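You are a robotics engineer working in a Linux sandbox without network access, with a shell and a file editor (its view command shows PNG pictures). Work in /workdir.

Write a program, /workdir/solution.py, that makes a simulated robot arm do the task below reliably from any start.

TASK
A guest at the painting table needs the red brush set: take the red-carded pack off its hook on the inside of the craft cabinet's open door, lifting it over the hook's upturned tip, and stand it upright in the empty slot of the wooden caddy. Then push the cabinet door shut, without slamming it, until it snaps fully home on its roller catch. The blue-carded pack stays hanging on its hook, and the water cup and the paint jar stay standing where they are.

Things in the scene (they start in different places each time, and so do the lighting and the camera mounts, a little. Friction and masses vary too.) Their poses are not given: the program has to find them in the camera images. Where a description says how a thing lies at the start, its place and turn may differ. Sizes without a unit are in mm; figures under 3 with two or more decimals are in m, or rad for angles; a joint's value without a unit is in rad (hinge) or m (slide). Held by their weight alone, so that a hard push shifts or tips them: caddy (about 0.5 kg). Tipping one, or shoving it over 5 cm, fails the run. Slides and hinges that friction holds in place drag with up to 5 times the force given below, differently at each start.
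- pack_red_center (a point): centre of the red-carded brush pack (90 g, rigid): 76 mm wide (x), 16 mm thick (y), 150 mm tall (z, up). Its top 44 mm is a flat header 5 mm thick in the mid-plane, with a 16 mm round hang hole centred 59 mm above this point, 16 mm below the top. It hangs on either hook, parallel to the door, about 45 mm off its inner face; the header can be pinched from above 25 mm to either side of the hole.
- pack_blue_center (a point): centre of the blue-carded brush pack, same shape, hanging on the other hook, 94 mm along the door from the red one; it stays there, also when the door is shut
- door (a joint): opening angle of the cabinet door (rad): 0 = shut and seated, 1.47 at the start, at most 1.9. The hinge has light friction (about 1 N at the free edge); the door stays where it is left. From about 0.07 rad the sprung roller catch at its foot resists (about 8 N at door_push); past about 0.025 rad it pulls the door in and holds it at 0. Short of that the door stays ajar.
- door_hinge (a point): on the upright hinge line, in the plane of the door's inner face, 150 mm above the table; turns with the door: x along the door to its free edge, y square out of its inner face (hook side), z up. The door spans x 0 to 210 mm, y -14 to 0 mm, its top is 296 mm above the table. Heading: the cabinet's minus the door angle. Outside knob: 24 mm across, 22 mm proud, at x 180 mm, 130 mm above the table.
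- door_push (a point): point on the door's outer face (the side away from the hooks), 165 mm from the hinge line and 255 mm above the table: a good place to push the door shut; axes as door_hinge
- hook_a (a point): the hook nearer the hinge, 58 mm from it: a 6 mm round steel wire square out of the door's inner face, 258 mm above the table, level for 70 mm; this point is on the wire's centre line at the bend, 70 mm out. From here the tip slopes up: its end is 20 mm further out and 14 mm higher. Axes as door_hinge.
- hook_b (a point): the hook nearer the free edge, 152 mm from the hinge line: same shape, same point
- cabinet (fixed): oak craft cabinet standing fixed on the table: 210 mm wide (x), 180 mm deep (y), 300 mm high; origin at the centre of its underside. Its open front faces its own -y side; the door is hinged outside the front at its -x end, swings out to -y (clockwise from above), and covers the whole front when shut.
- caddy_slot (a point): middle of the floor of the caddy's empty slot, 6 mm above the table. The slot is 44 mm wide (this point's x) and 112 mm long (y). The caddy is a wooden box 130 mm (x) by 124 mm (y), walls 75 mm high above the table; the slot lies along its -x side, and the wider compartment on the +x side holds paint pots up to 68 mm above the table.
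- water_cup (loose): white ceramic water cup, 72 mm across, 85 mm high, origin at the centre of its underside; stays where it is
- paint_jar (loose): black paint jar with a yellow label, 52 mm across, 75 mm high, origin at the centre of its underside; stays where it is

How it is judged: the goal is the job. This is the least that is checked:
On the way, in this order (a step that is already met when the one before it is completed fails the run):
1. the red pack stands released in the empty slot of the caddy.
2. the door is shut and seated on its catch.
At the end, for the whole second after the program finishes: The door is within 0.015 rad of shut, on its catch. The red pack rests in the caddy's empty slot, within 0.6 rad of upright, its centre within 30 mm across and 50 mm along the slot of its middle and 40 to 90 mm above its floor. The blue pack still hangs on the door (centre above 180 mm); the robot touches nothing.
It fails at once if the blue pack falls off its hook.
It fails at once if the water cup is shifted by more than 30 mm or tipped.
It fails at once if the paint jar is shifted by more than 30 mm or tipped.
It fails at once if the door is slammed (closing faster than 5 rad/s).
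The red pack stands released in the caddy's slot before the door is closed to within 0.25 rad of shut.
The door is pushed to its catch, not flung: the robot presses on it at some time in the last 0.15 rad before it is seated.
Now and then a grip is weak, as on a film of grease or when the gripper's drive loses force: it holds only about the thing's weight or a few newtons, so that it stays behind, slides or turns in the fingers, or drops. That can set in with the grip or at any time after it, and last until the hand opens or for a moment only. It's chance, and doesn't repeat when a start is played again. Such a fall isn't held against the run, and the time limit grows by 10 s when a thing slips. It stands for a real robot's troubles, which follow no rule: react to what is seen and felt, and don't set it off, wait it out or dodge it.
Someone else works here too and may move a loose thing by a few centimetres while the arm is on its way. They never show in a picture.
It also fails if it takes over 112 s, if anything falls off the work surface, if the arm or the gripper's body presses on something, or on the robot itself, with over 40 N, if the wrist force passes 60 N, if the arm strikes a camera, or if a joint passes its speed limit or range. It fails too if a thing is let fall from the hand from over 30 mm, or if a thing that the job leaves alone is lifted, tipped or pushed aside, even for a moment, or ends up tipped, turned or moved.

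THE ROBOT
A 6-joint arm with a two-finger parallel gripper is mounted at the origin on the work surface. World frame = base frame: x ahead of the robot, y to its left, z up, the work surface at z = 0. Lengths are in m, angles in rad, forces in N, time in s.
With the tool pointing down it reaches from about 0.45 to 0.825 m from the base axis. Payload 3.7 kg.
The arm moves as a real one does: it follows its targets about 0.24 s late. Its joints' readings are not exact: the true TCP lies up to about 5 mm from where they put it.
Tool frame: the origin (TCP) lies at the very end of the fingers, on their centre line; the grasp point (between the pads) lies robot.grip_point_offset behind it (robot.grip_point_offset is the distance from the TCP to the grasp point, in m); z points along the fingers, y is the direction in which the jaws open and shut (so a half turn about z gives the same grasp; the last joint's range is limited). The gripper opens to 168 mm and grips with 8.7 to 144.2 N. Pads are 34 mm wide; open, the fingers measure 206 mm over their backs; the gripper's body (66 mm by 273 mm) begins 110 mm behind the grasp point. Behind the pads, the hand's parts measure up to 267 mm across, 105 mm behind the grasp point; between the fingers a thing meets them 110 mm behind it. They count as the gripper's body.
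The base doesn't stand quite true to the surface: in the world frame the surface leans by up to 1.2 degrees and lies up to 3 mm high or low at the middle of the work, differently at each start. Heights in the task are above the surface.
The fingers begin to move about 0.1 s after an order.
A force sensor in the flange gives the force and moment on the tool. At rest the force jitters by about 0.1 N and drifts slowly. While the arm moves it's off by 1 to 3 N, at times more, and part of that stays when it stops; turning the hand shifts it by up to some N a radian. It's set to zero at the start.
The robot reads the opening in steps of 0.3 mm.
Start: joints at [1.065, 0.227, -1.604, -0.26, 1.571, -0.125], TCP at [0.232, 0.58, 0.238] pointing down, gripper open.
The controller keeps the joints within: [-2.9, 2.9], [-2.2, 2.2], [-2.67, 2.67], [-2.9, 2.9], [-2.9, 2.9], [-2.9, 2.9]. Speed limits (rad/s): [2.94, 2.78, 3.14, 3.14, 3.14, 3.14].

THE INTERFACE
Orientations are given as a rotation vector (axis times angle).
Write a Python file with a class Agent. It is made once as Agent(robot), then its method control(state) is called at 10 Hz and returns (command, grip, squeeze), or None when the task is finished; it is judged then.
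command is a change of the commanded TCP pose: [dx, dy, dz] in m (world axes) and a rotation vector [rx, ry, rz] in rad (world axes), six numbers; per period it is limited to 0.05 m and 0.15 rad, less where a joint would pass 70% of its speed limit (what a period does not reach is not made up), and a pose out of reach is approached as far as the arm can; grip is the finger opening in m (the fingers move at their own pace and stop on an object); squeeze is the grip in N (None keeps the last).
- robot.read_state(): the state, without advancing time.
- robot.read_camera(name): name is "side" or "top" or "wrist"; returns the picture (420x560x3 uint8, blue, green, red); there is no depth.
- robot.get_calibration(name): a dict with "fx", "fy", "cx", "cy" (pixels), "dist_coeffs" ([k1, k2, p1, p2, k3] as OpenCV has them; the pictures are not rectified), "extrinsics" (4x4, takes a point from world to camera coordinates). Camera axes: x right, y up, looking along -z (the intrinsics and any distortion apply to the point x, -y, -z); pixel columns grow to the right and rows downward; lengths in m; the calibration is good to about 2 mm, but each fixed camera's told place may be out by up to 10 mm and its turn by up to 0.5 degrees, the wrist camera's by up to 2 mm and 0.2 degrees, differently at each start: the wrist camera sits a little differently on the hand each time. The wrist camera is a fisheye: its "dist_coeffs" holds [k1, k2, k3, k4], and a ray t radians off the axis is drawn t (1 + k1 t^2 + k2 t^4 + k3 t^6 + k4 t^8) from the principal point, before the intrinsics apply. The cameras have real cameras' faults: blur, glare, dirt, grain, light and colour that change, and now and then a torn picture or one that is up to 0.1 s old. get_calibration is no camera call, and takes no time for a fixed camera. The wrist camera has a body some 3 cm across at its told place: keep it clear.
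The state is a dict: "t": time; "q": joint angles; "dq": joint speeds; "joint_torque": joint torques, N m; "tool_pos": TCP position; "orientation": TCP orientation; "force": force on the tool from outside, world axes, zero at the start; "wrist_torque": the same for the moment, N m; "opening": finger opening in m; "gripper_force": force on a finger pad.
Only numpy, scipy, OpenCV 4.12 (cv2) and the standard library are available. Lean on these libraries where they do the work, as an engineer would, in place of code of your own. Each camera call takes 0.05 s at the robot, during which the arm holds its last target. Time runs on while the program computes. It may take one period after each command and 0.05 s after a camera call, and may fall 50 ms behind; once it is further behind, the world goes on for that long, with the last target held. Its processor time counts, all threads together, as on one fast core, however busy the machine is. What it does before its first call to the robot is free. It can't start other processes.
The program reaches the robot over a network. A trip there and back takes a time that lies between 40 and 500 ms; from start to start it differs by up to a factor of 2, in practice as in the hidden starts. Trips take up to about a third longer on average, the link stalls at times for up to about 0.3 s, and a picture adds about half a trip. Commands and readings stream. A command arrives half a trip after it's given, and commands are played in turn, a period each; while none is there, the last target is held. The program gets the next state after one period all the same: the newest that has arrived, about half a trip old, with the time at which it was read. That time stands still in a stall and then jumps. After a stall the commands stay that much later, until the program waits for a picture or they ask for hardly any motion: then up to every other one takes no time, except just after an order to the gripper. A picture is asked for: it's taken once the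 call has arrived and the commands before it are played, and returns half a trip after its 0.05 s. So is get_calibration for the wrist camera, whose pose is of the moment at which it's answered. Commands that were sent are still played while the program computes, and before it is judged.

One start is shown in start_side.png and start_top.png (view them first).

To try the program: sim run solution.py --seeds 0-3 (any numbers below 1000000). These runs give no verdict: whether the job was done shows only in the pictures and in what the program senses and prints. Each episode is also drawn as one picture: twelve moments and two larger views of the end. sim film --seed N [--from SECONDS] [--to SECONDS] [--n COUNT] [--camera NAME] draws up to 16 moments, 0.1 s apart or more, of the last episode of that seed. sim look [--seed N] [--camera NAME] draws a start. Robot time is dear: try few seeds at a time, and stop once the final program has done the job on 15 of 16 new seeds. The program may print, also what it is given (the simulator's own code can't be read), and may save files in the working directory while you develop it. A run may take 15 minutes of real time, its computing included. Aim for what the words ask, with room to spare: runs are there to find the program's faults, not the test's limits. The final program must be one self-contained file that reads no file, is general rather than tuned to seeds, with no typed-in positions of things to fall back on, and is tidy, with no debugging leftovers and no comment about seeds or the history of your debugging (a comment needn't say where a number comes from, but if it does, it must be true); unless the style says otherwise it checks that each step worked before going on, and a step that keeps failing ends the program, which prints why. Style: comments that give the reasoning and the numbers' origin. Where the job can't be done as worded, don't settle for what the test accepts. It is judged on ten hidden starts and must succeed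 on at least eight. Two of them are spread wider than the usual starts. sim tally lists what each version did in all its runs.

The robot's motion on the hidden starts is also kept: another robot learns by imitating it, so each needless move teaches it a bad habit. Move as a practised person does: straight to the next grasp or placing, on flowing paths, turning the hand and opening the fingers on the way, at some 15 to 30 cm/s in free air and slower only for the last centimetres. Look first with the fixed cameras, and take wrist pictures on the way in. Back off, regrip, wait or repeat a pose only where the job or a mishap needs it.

View /workdir/start_side.png

View /workdir/start_top.png

```bash
cd /workdir; ls -la; sim --help; sim run --help; sim look --help; sim film --help; nproc; python3 -V
```

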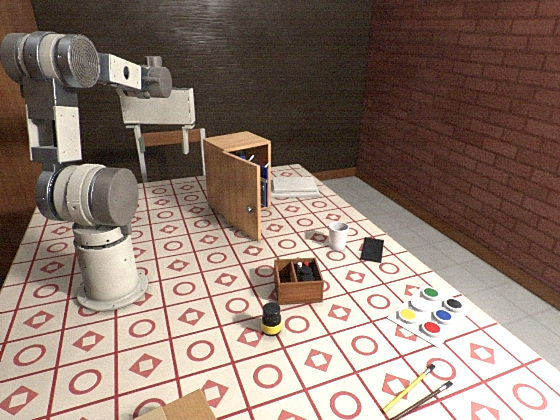

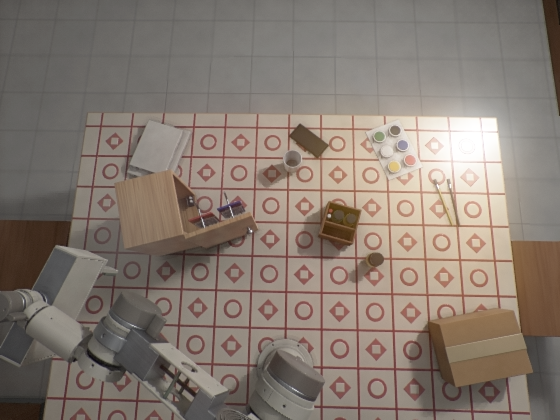

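```text
total 756
drwxr-xr-x  3 agent agent   4096 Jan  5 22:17 .
drwxr-xr-x 23 root  root    4096 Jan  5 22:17 ..
drwxr-xr-x  2 agent agent   4096 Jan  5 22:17 pics
-rw-r--r--  1 agent agent 466913 Jan  1  1970 start_side.png
-rw-r--r--  1 agent agent 292990 Jan  1  1970 start_top.png
usage: sim [-h] {run,look,film,tally} ...

positional arguments:
  {run,look,film,tally}

options:
  -h, --help            show this help message and exit
usage: sim run [-h] [--seeds SEEDS] [--film] program

positional arguments:
  program

options:
  -h, --help     show this help message and exit
  --seeds SEEDS
  --film
usage: sim look [-h] [--seed SEED] [--camera CAMERA]

options:
  -h, --help       show this help message and exit
  --seed SEED
  --camera CAMERA
usage: sim film [-h] [--seed SEED] [--from START] [--to STOP] [--n N]
                [--camera CAMERA]

options:
  -h, --help       show this help message and exit
  --seed SEED
  --from START
  --to STOP
  --n N
  --camera CAMERA
4
Python 3.13.15
```

```bash
cd /workdir; for s in 0 1; do sim look --seed $s; done; sim look --seed 0 --camera wrist; ls pics; sim tally; python3 -c "
import cv2,scipy,numpy;print(cv2.__version__,scipy.__version__,numpy.__version__)
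import matplotlib"
```

```text
picture: /workdir/pics/look_1.png
picture: /workdir/pics/look_2.png
picture: /workdir/pics/look_3.png
look_1.png
look_2.png
look_3.png
no runs yet
4.12.0 1.16.1 2.3.5
Traceback (most recent call last):
  File "<string>", line 3, in <module>
    import matplotlib
ModuleNotFoundError: No module named 'matplotlib'
```

View /workdir/pics/look_1.png

View /workdir/pics/look_2.png

View /workdir/pics/look_3.png

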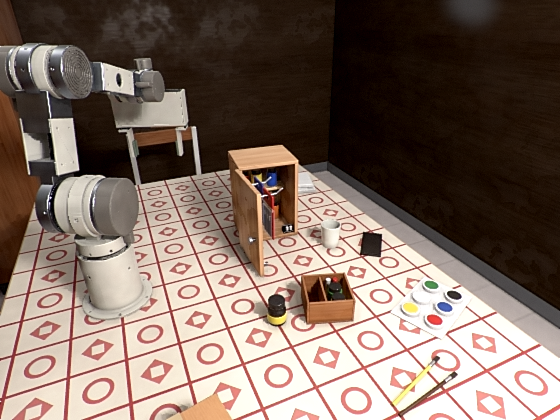

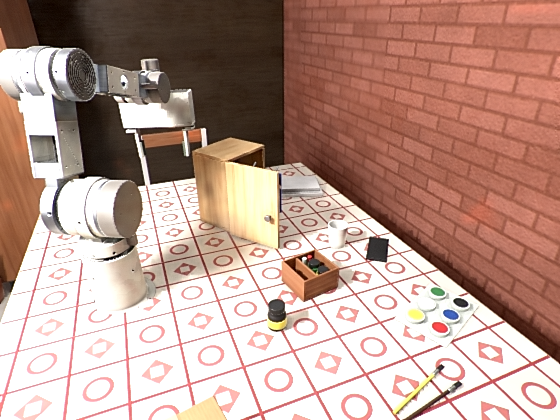

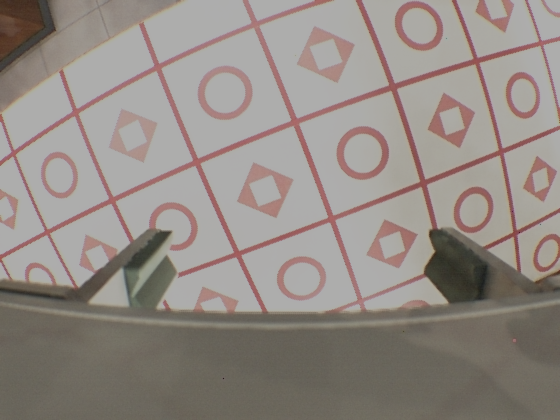

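```bash
cd /workdir; mkdir -p data dev; cat > dev/grab.py <<'E'
import numpy as np, cv2, pickle, os, time
class Agent:
    def __init__(s, robot):
        s.r=robot
    def control(s, st):
        r=s.r; d={'state':st}
        for n in ('top','side','wrist'):
            d[n]=[r.read_camera(n) for _ in range(2 if n!='wrist' else 1)]; d[n+'_cal']=r.get_calibration(n)
        k=len([f for f in os.listdir('/workdir/data') if f.startswith('start')])
        pickle.dump(d,open(f'/workdir/data/start{k}.pkl','wb'))
        if k==0:
            print(st, r.grip_point_offset, [a for a in dir(r) if not a.startswith('_')])
            for n in ('top','side','wrist'): print(d[n+'_cal'])
        print(k, r.read_state()['t'])
        return None
E
time sim run dev/grab.py --seeds 0; ls data
```

```text
seed 0: ran (4.71 s)
  peaks (forces smoothed over 0.04 s; joint_speed as a share of its limit): {'wrist_N': 0.03, 'joint_speed': 0.0}
  printed:
    {'t': 0.0, 'q': array([ 1.06489823,  0.22662296, -1.60422982, -0.25952303,  1.57080386,
           -0.12511065]), 'dq': array([ 3.62534069e-04, -6.24059525e-04, -4.69329644e-04, -3.36639638e-05,
           -6.18680038e-04,  3.86849490e-06]), 'joint_torque': array([-1.54017547e-01, -5.02480357e+01,  3.68571579e+01, -8.74004137e+00,
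           -3.15616926e-02,  4.70031626e-03]), 'tool_pos': array([0.23219695, 0.5801035 , 0.2383526 ]), 'orientation': array([ 2.60150289e+00,  1.76077007e+00, -7.52395922e-04]), 'force': array([0., 0., 0.]), 'wrist_torque': array([-3.20908995e-05, -4.51529208e-04,  2.73134714e-04]), 'gripper_force': 0.0, 'opening': 0.168112} 0.0115 ['IKError', 'get_calibration', 'grip_point_offset', 'read_camera', 'read_state']
    {'fx': 344.3475, 'fy': 343.9275, 'cx': 276.805, 'cy': 211.69625, 'dist_coeffs': array([-0.05248,  0.06424,  0.00052,  0.00041, -0.0226 ]), 'extrinsics': array([[ 0.01874551, -0.99979507, -0.00764329,  0.0040669 ],
           [ 0.97510638,  0.01659221,  0.22111592, -0.57245661],
           [-0.22094379, -0.01159795,  0.97521758, -1.19891682],
           [ 0.        ,  0.        ,  0.        ,  1.        ]])}
    {'fx': 380.52, 'fy': 380.03, 'cx': 282.44875, 'cy': 209.47375, 'dist_coeffs': array([-5.412e-02,  6.110e-02, -9.800e-04, -9.000e-05, -2.060e-02]), 'extrinsics': array([[ 0.91422682, -0.40464881, -0.02118182, -0.49276768],
           [ 0.20321912,  0.41265517,  0.88792888, -0.26134333],
           [-0.35055858, -0.81607294,  0.4594928 , -1.13896975],
           [ 0.        ,  0.        ,  0.        ,  1.        ]])}
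    {'fx': 366.8875, 'fy': 366.625, 'cx': 279.5, 'cy': 209.5, 'dist_coeffs': array([-0.012,  0.   ,  0.   ,  0.   ]), 'extrinsics': array([[ 9.28522725e-01, -3.71275455e-01, -2.94306683e-04,
             1.51580100e-02],
           [ 3.59597049e-01,  8.99512888e-01, -2.48126029e-01,
            -5.73121352e-01],
           [ 9.23878369e-02,  2.30284825e-01,  9.68727716e-01,
            -6.20536388e-01],
           [ 0.00000000e+00,  0.00000000e+00,  0.00000000e+00,
             1.00000000e+00]])}
    0 3.2417
1 run
start0.pkl

real	0m4.194s
user	0m0.027s
sys	0m0.004s
```

```bash
cd /workdir; mv data/start0.pkl data/s0.pkl; cat > dev/grab.py <<'E'
import numpy as np, cv2, pickle, os, time, zlib
class Agent:
    def __init__(s, robot):
        s.r=robot
    def control(s, st):
        r=s.r; d={'state':st}
        for n in ('top','side'):
            d[n]=[r.read_camera(n)]; d[n+'_cal']=r.get_calibration(n)
        k=zlib.crc32(d['top_cal']['extrinsics'].tobytes())
        pickle.dump(d,open(f'/workdir/data/tmp{k}.pkl','wb'))
        print('KEY',k, r.read_state()['t'])
        return None
E
sim run dev/grab.py --seeds 1-23 > log.txt; python3 - <<'E'
import re,os
t=open('log.txt').read()
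for s,k,tt in re.findall(r'seed (\d+):.*?KEY (\d+) (\S+)',t,re.S):
    os.rename(f'data/tmp{k}.pkl',f'data/s{s}.pkl'); print(s,tt,end='; ')
import pickle,cv2,numpy as np
for b in range(2):
  for cam,(x0,x1,y0,y1) in (('top',(80,420,100,320)),('side',(130,470,110,350))):
    ims=[]
    for s in range(12*b,12*b+12):
        im=pickle.load(open(f'data/s{s}.pkl','rb'))[cam][0][y0:y1,x0:x1]
        im=cv2.resize(im,None,fx=1.8,fy=1.8,interpolation=cv2.INTER_CUBIC); cv2.putText(im,str(s),(5,25),0,.9,(0,255,0),2); ims.append(im)
    cv2.imwrite(f'pics/m_{cam}{b}.png',np.vstack([np.hstack(ims[i:i+3]) for i in range(0,12,3)]))
E
```

View /workdir/pics/m_top0.png

View /workdir/pics/m_top1.png

View /workdir/pics/m_side0.png

```text
1 0.5333; 2 0.8833; 3 0.8667; 4 0.9667; 5 1.025; 6 0.8667; 7 0.8333; 8 0.95; 9 1.0833; 10 0.9083; 11 0.6417; 12 0.8417; 13 0.6333; 14 0.8833; 15 0.8167; 16 1.0833; 17 0.7333; 18 0.7; 19 0.6333; 20 0.7417; 21 0.9333; 22 0.9667; 23 0.6333;
```

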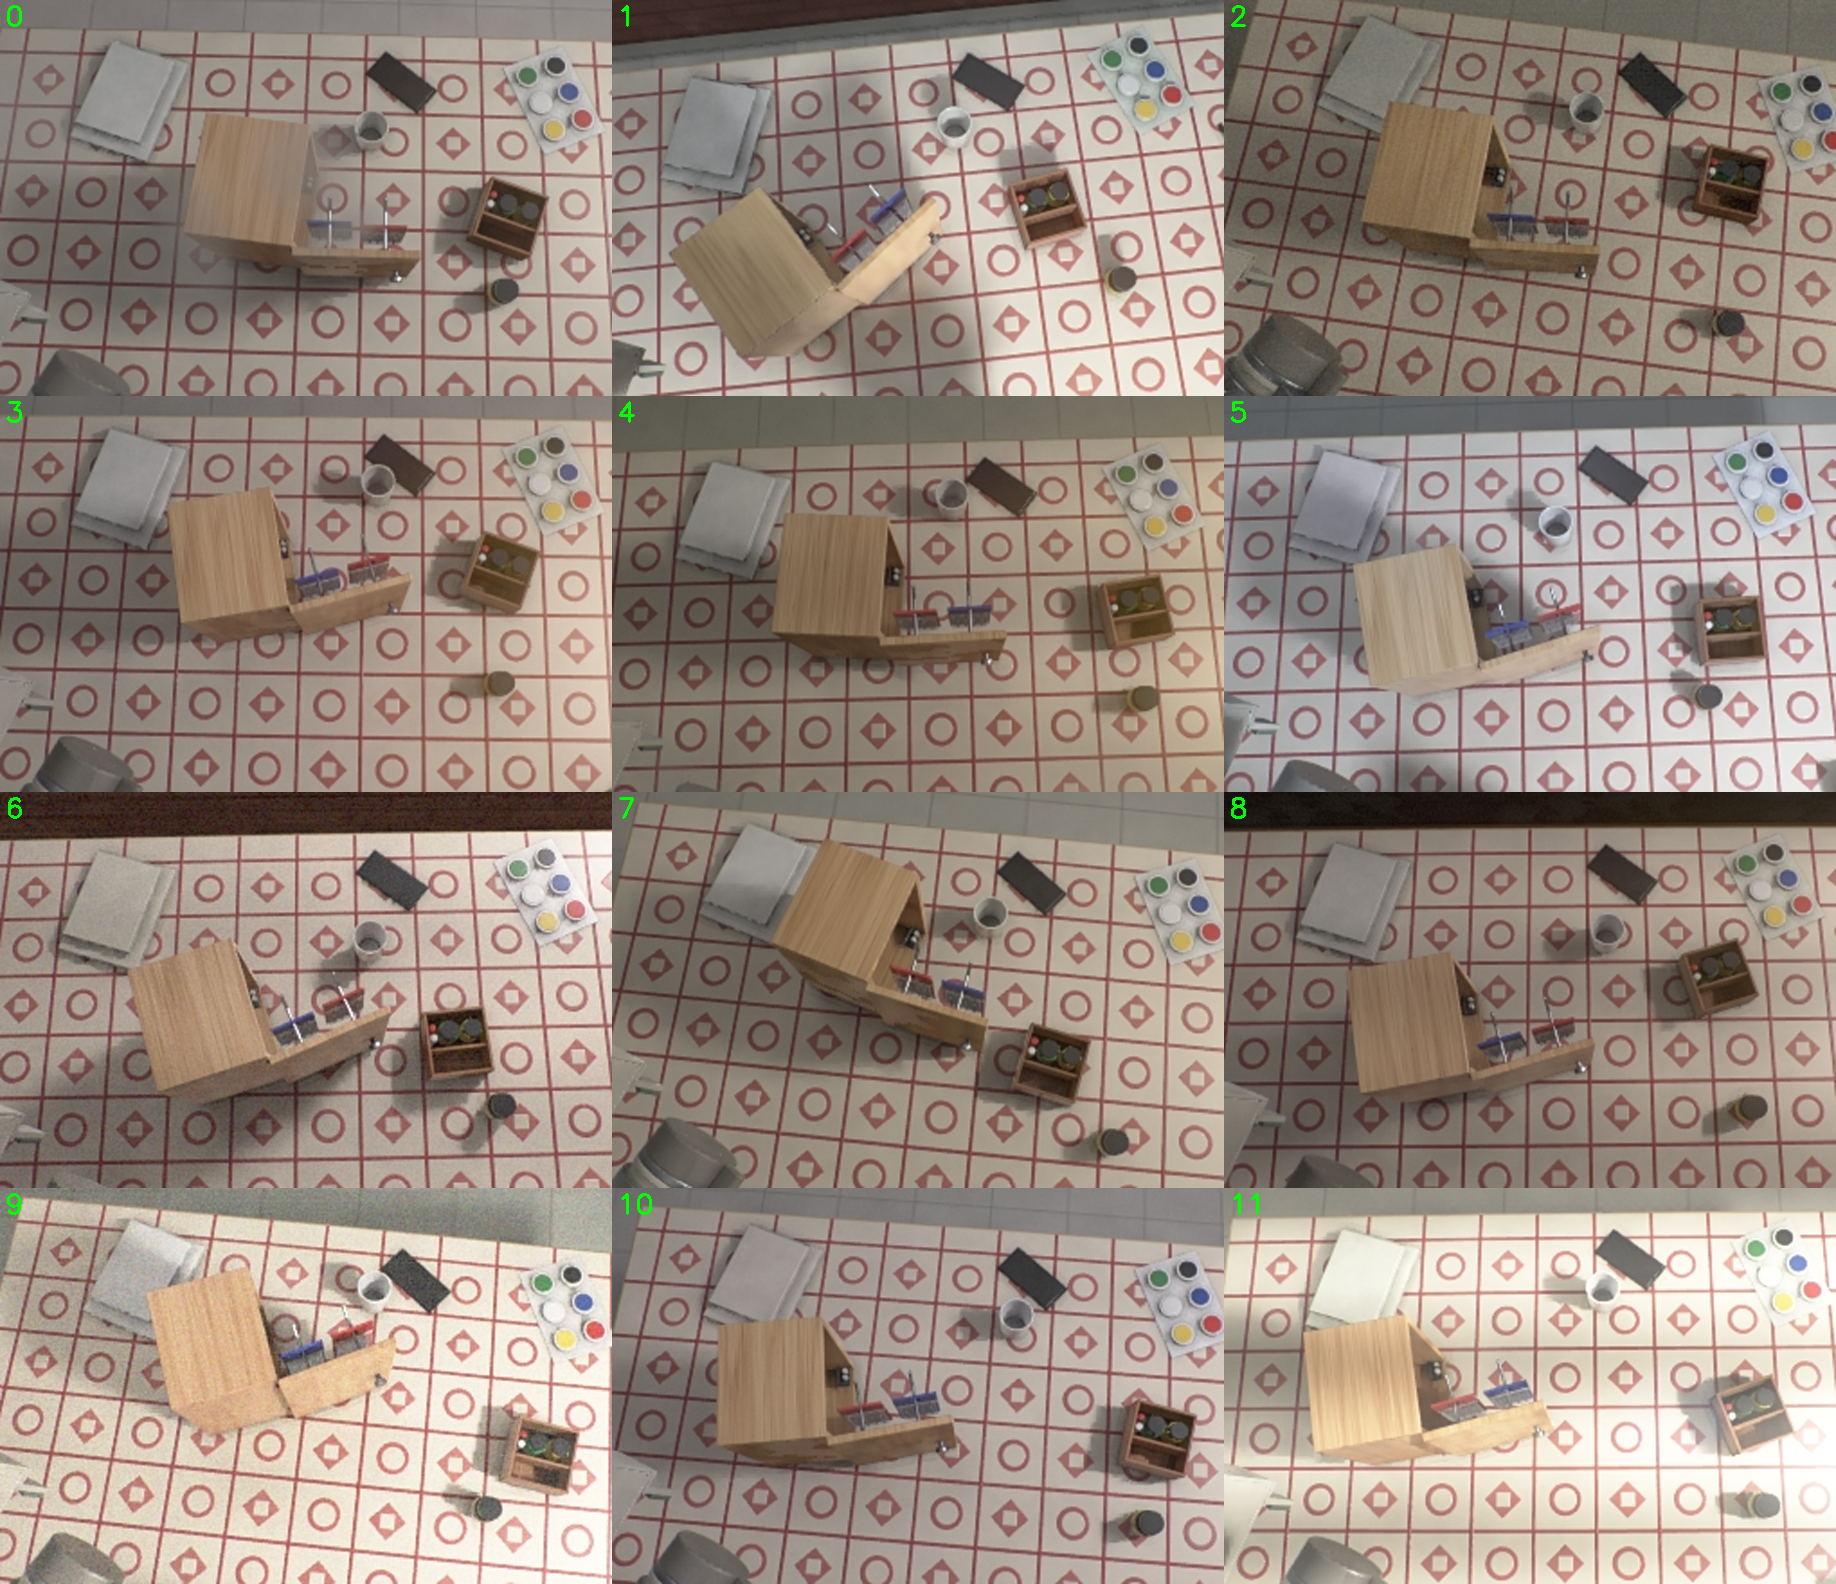

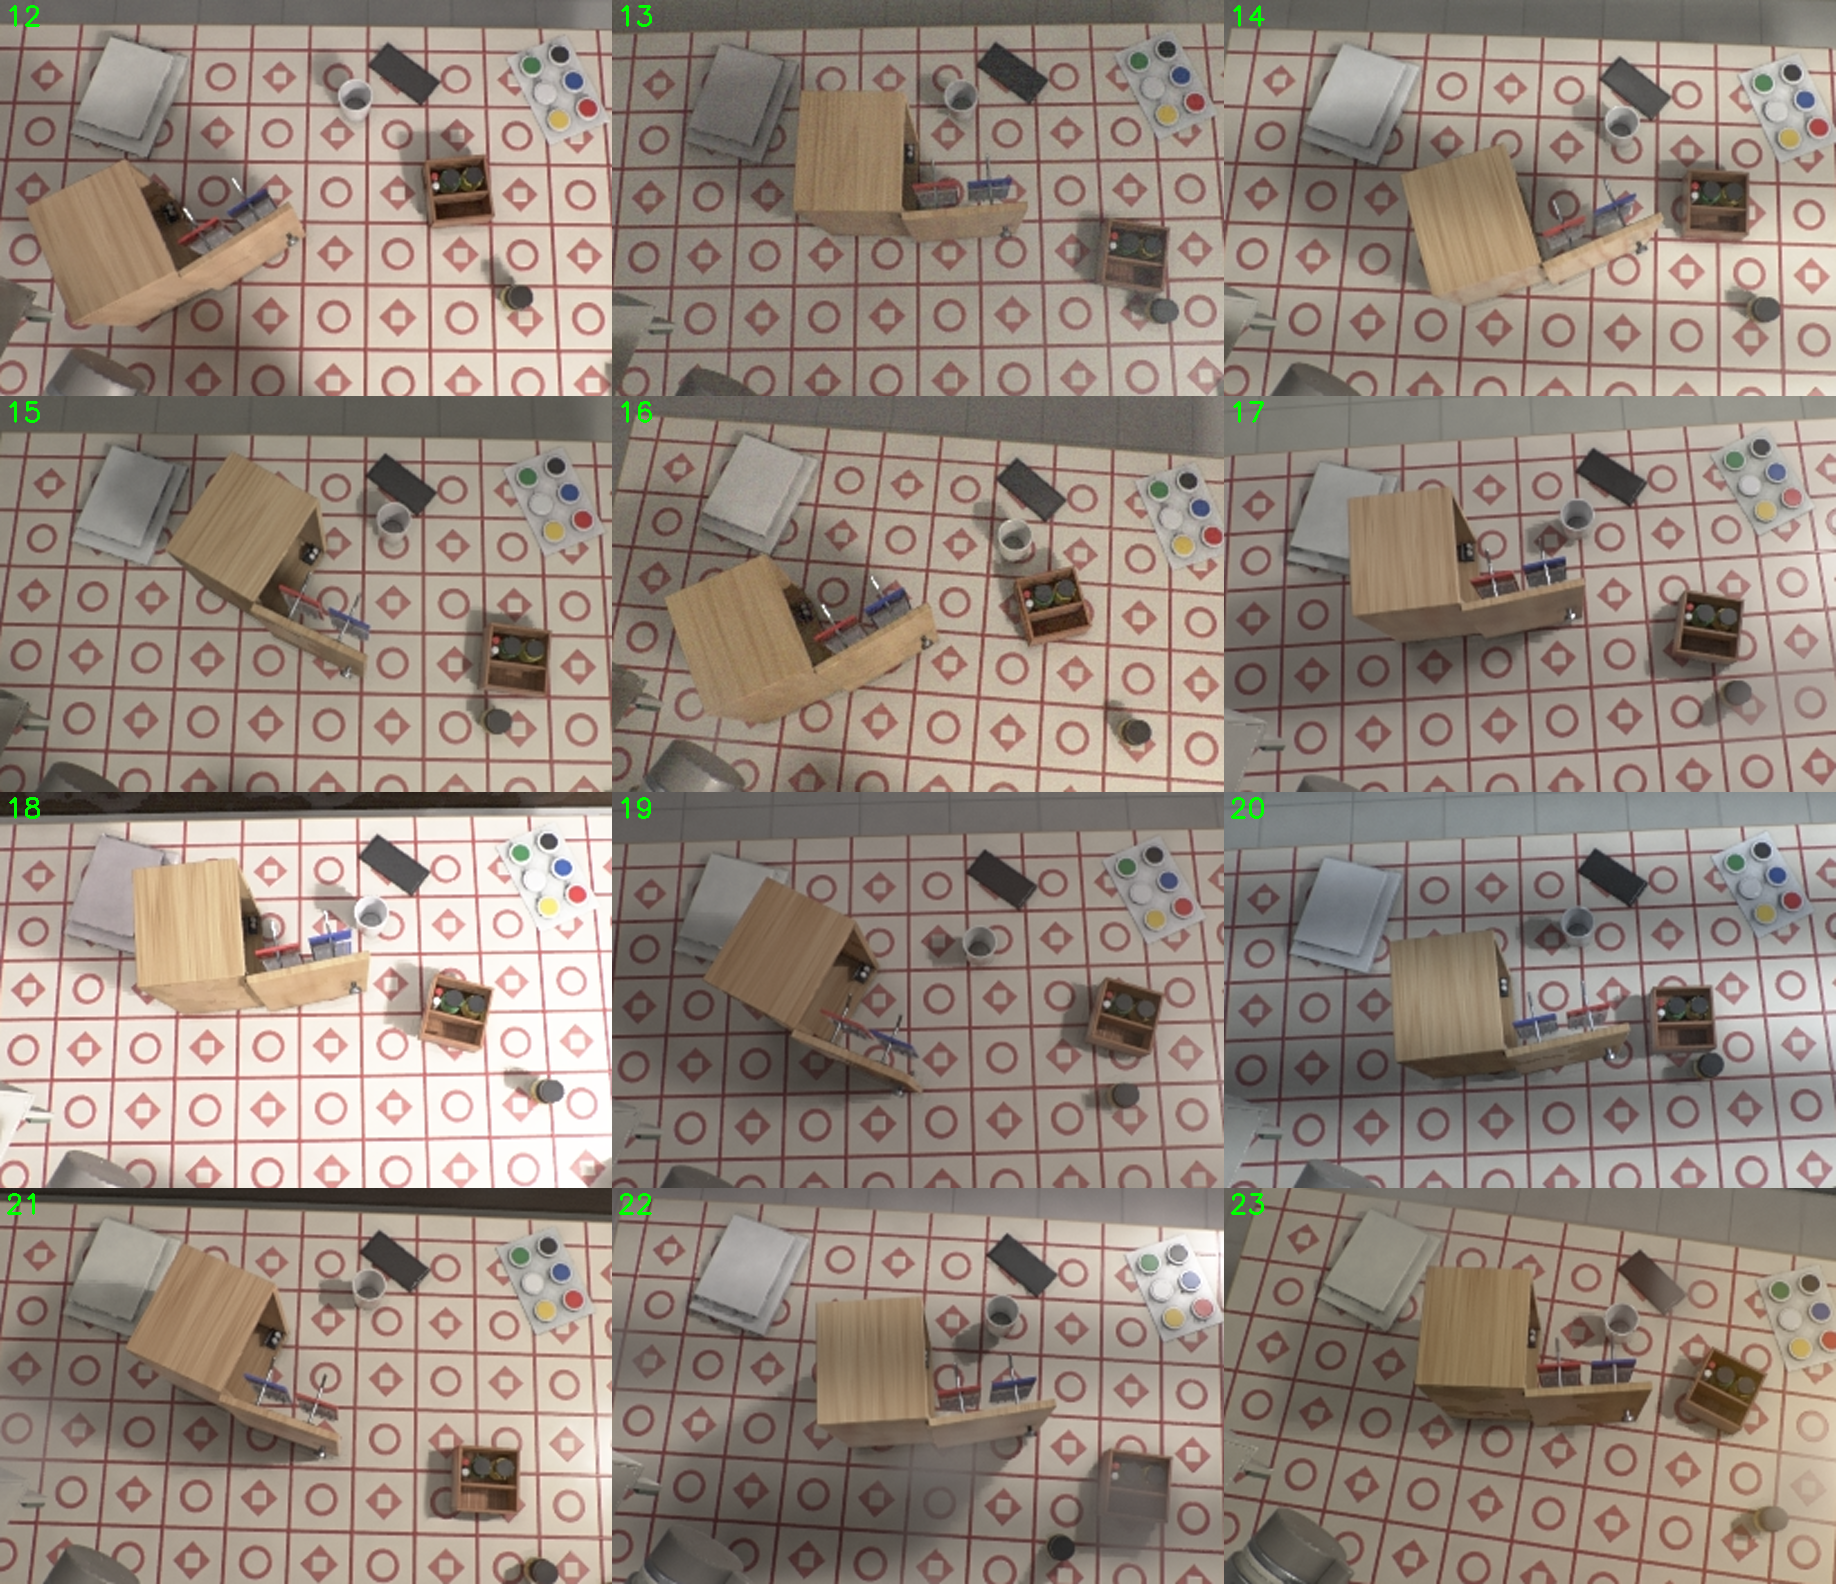

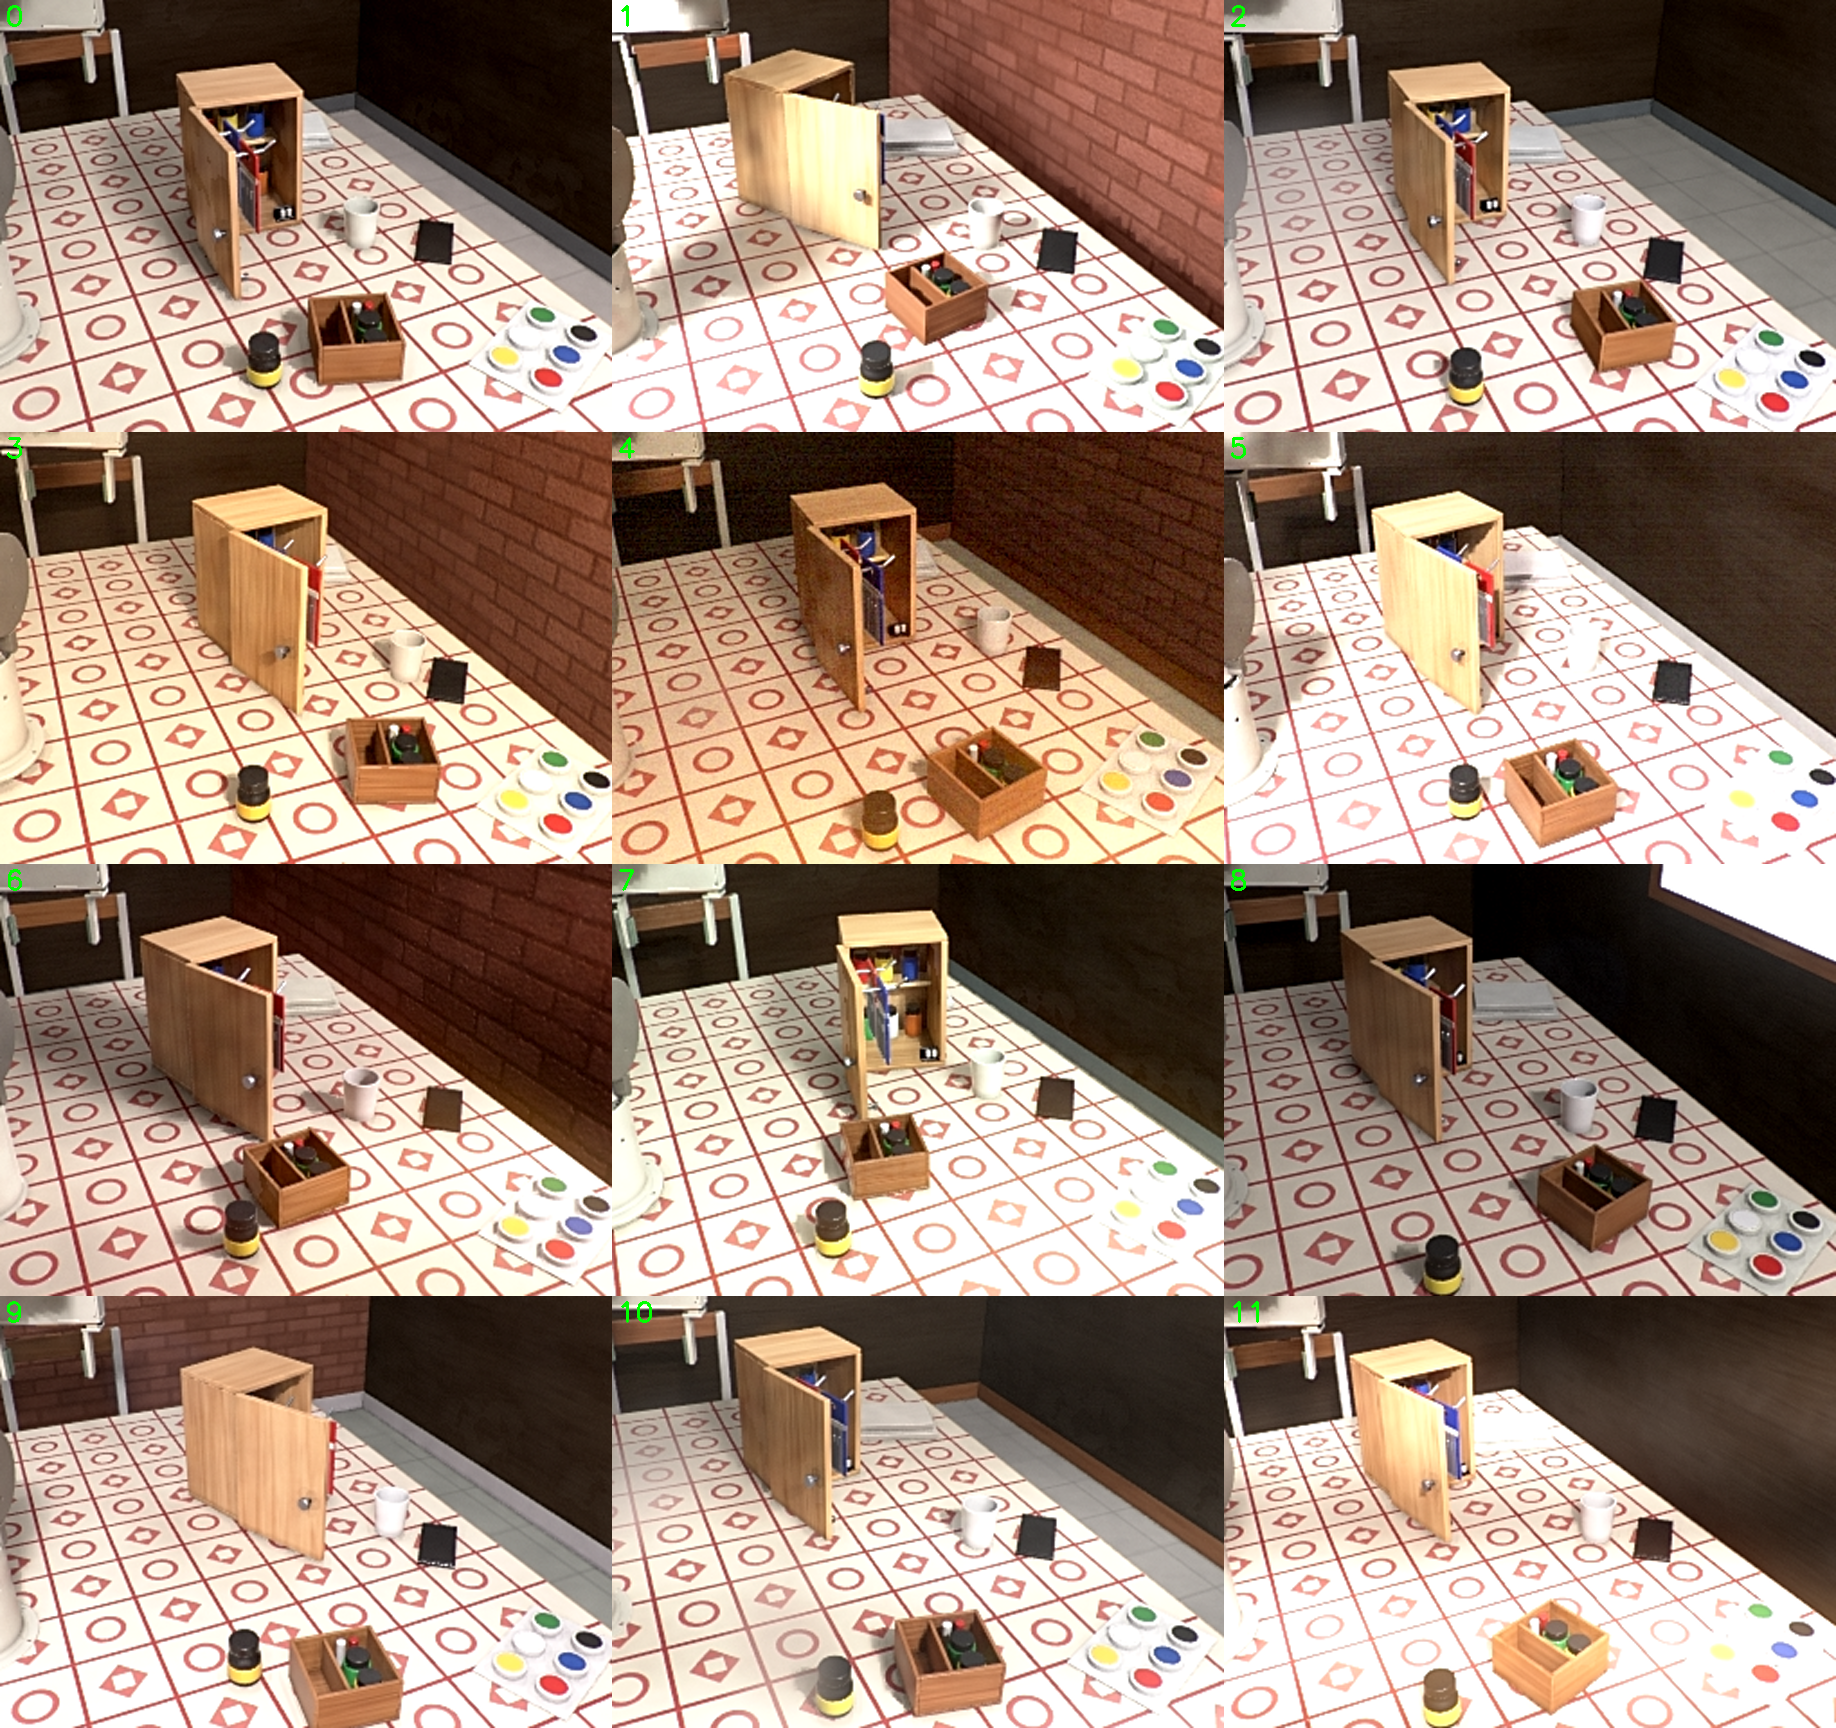

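```bash
cd /workdir; cat > dev/t1.py <<'E'
import pickle,cv2,numpy as np
def proj(cal,P):
    E=cal['extrinsics']; p=(P@E[:3,:3].T+E[:3,3])*[1,-1,-1]
    K=np.array([[cal['fx'],0,cal['cx']],[0,cal['fy'],cal['cy']],[0,0,1]])
    return cv2.projectPoints(p,np.zeros(3),np.zeros(3),K,cal['dist_coeffs'])[0][:,0]
ims=[]
for s in (0,1,4,7,11,18,22,23):
    d=pickle.load(open(f'data/s{s}.pkl','rb'))
    for n in('top','side'):
        E=d[n+'_cal']['extrinsics'];print(n,(-E[:3,:3].T@E[:3,3]).round(3),end=' ')
    print()
    X,Y=np.meshgrid(np.arange(1.0,0.1,-.003),np.arange(.7,-.6,-.003),indexing='ij')
    uv=proj(d['top_cal'],np.c_[X.ravel(),Y.ravel(),0*X.ravel()+.3]).reshape(*X.shape,2).astype('f4')
    im=cv2.remap(d['top'][0],uv,None,cv2.INTER_LINEAR)
    L=np.log(cv2.GaussianBlur(im,(0,0),1).astype('f4')+8)
    b=L[...,1]-L[...,0]; b-=np.median(b)
    for r in (.45,.825): cv2.circle(im,(int(.7/.003),int(1/.003)),int(r/.003),(0,255,0))
    ims.append(np.hstack([im,cv2.cvtColor(np.clip(b*400+80,0,255).astype('u1'),cv2.COLOR_GRAY2BGR)]))
cv2.imwrite('pics/a.png',np.vstack([np.hstack(ims[i:i+2]) for i in range(0,8,2)]))
E
python3 dev/t1.py
```

View /workdir/pics/a.png

```text
top [ 0.293 -0.     1.296] side [ 0.104 -1.021  0.745] 
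top [0.308 0.038 1.276] side [ 0.133 -1.015  0.758] 
top [0.32  0.011 1.3  ] side [ 0.106 -1.003  0.76 ] 
top [ 0.259 -0.007  1.28 ] side [ 0.089 -1.028  0.73 ] 
top [0.288 0.024 1.303] side [ 0.116 -1.022  0.763] 
top [0.3   0.016 1.286] side [ 0.093 -1.007  0.727] 
top [0.292 0.011 1.288] side [ 0.112 -1.009  0.76 ] 
top [0.287 0.009 1.279] side [ 0.125 -1.014  0.758]
```

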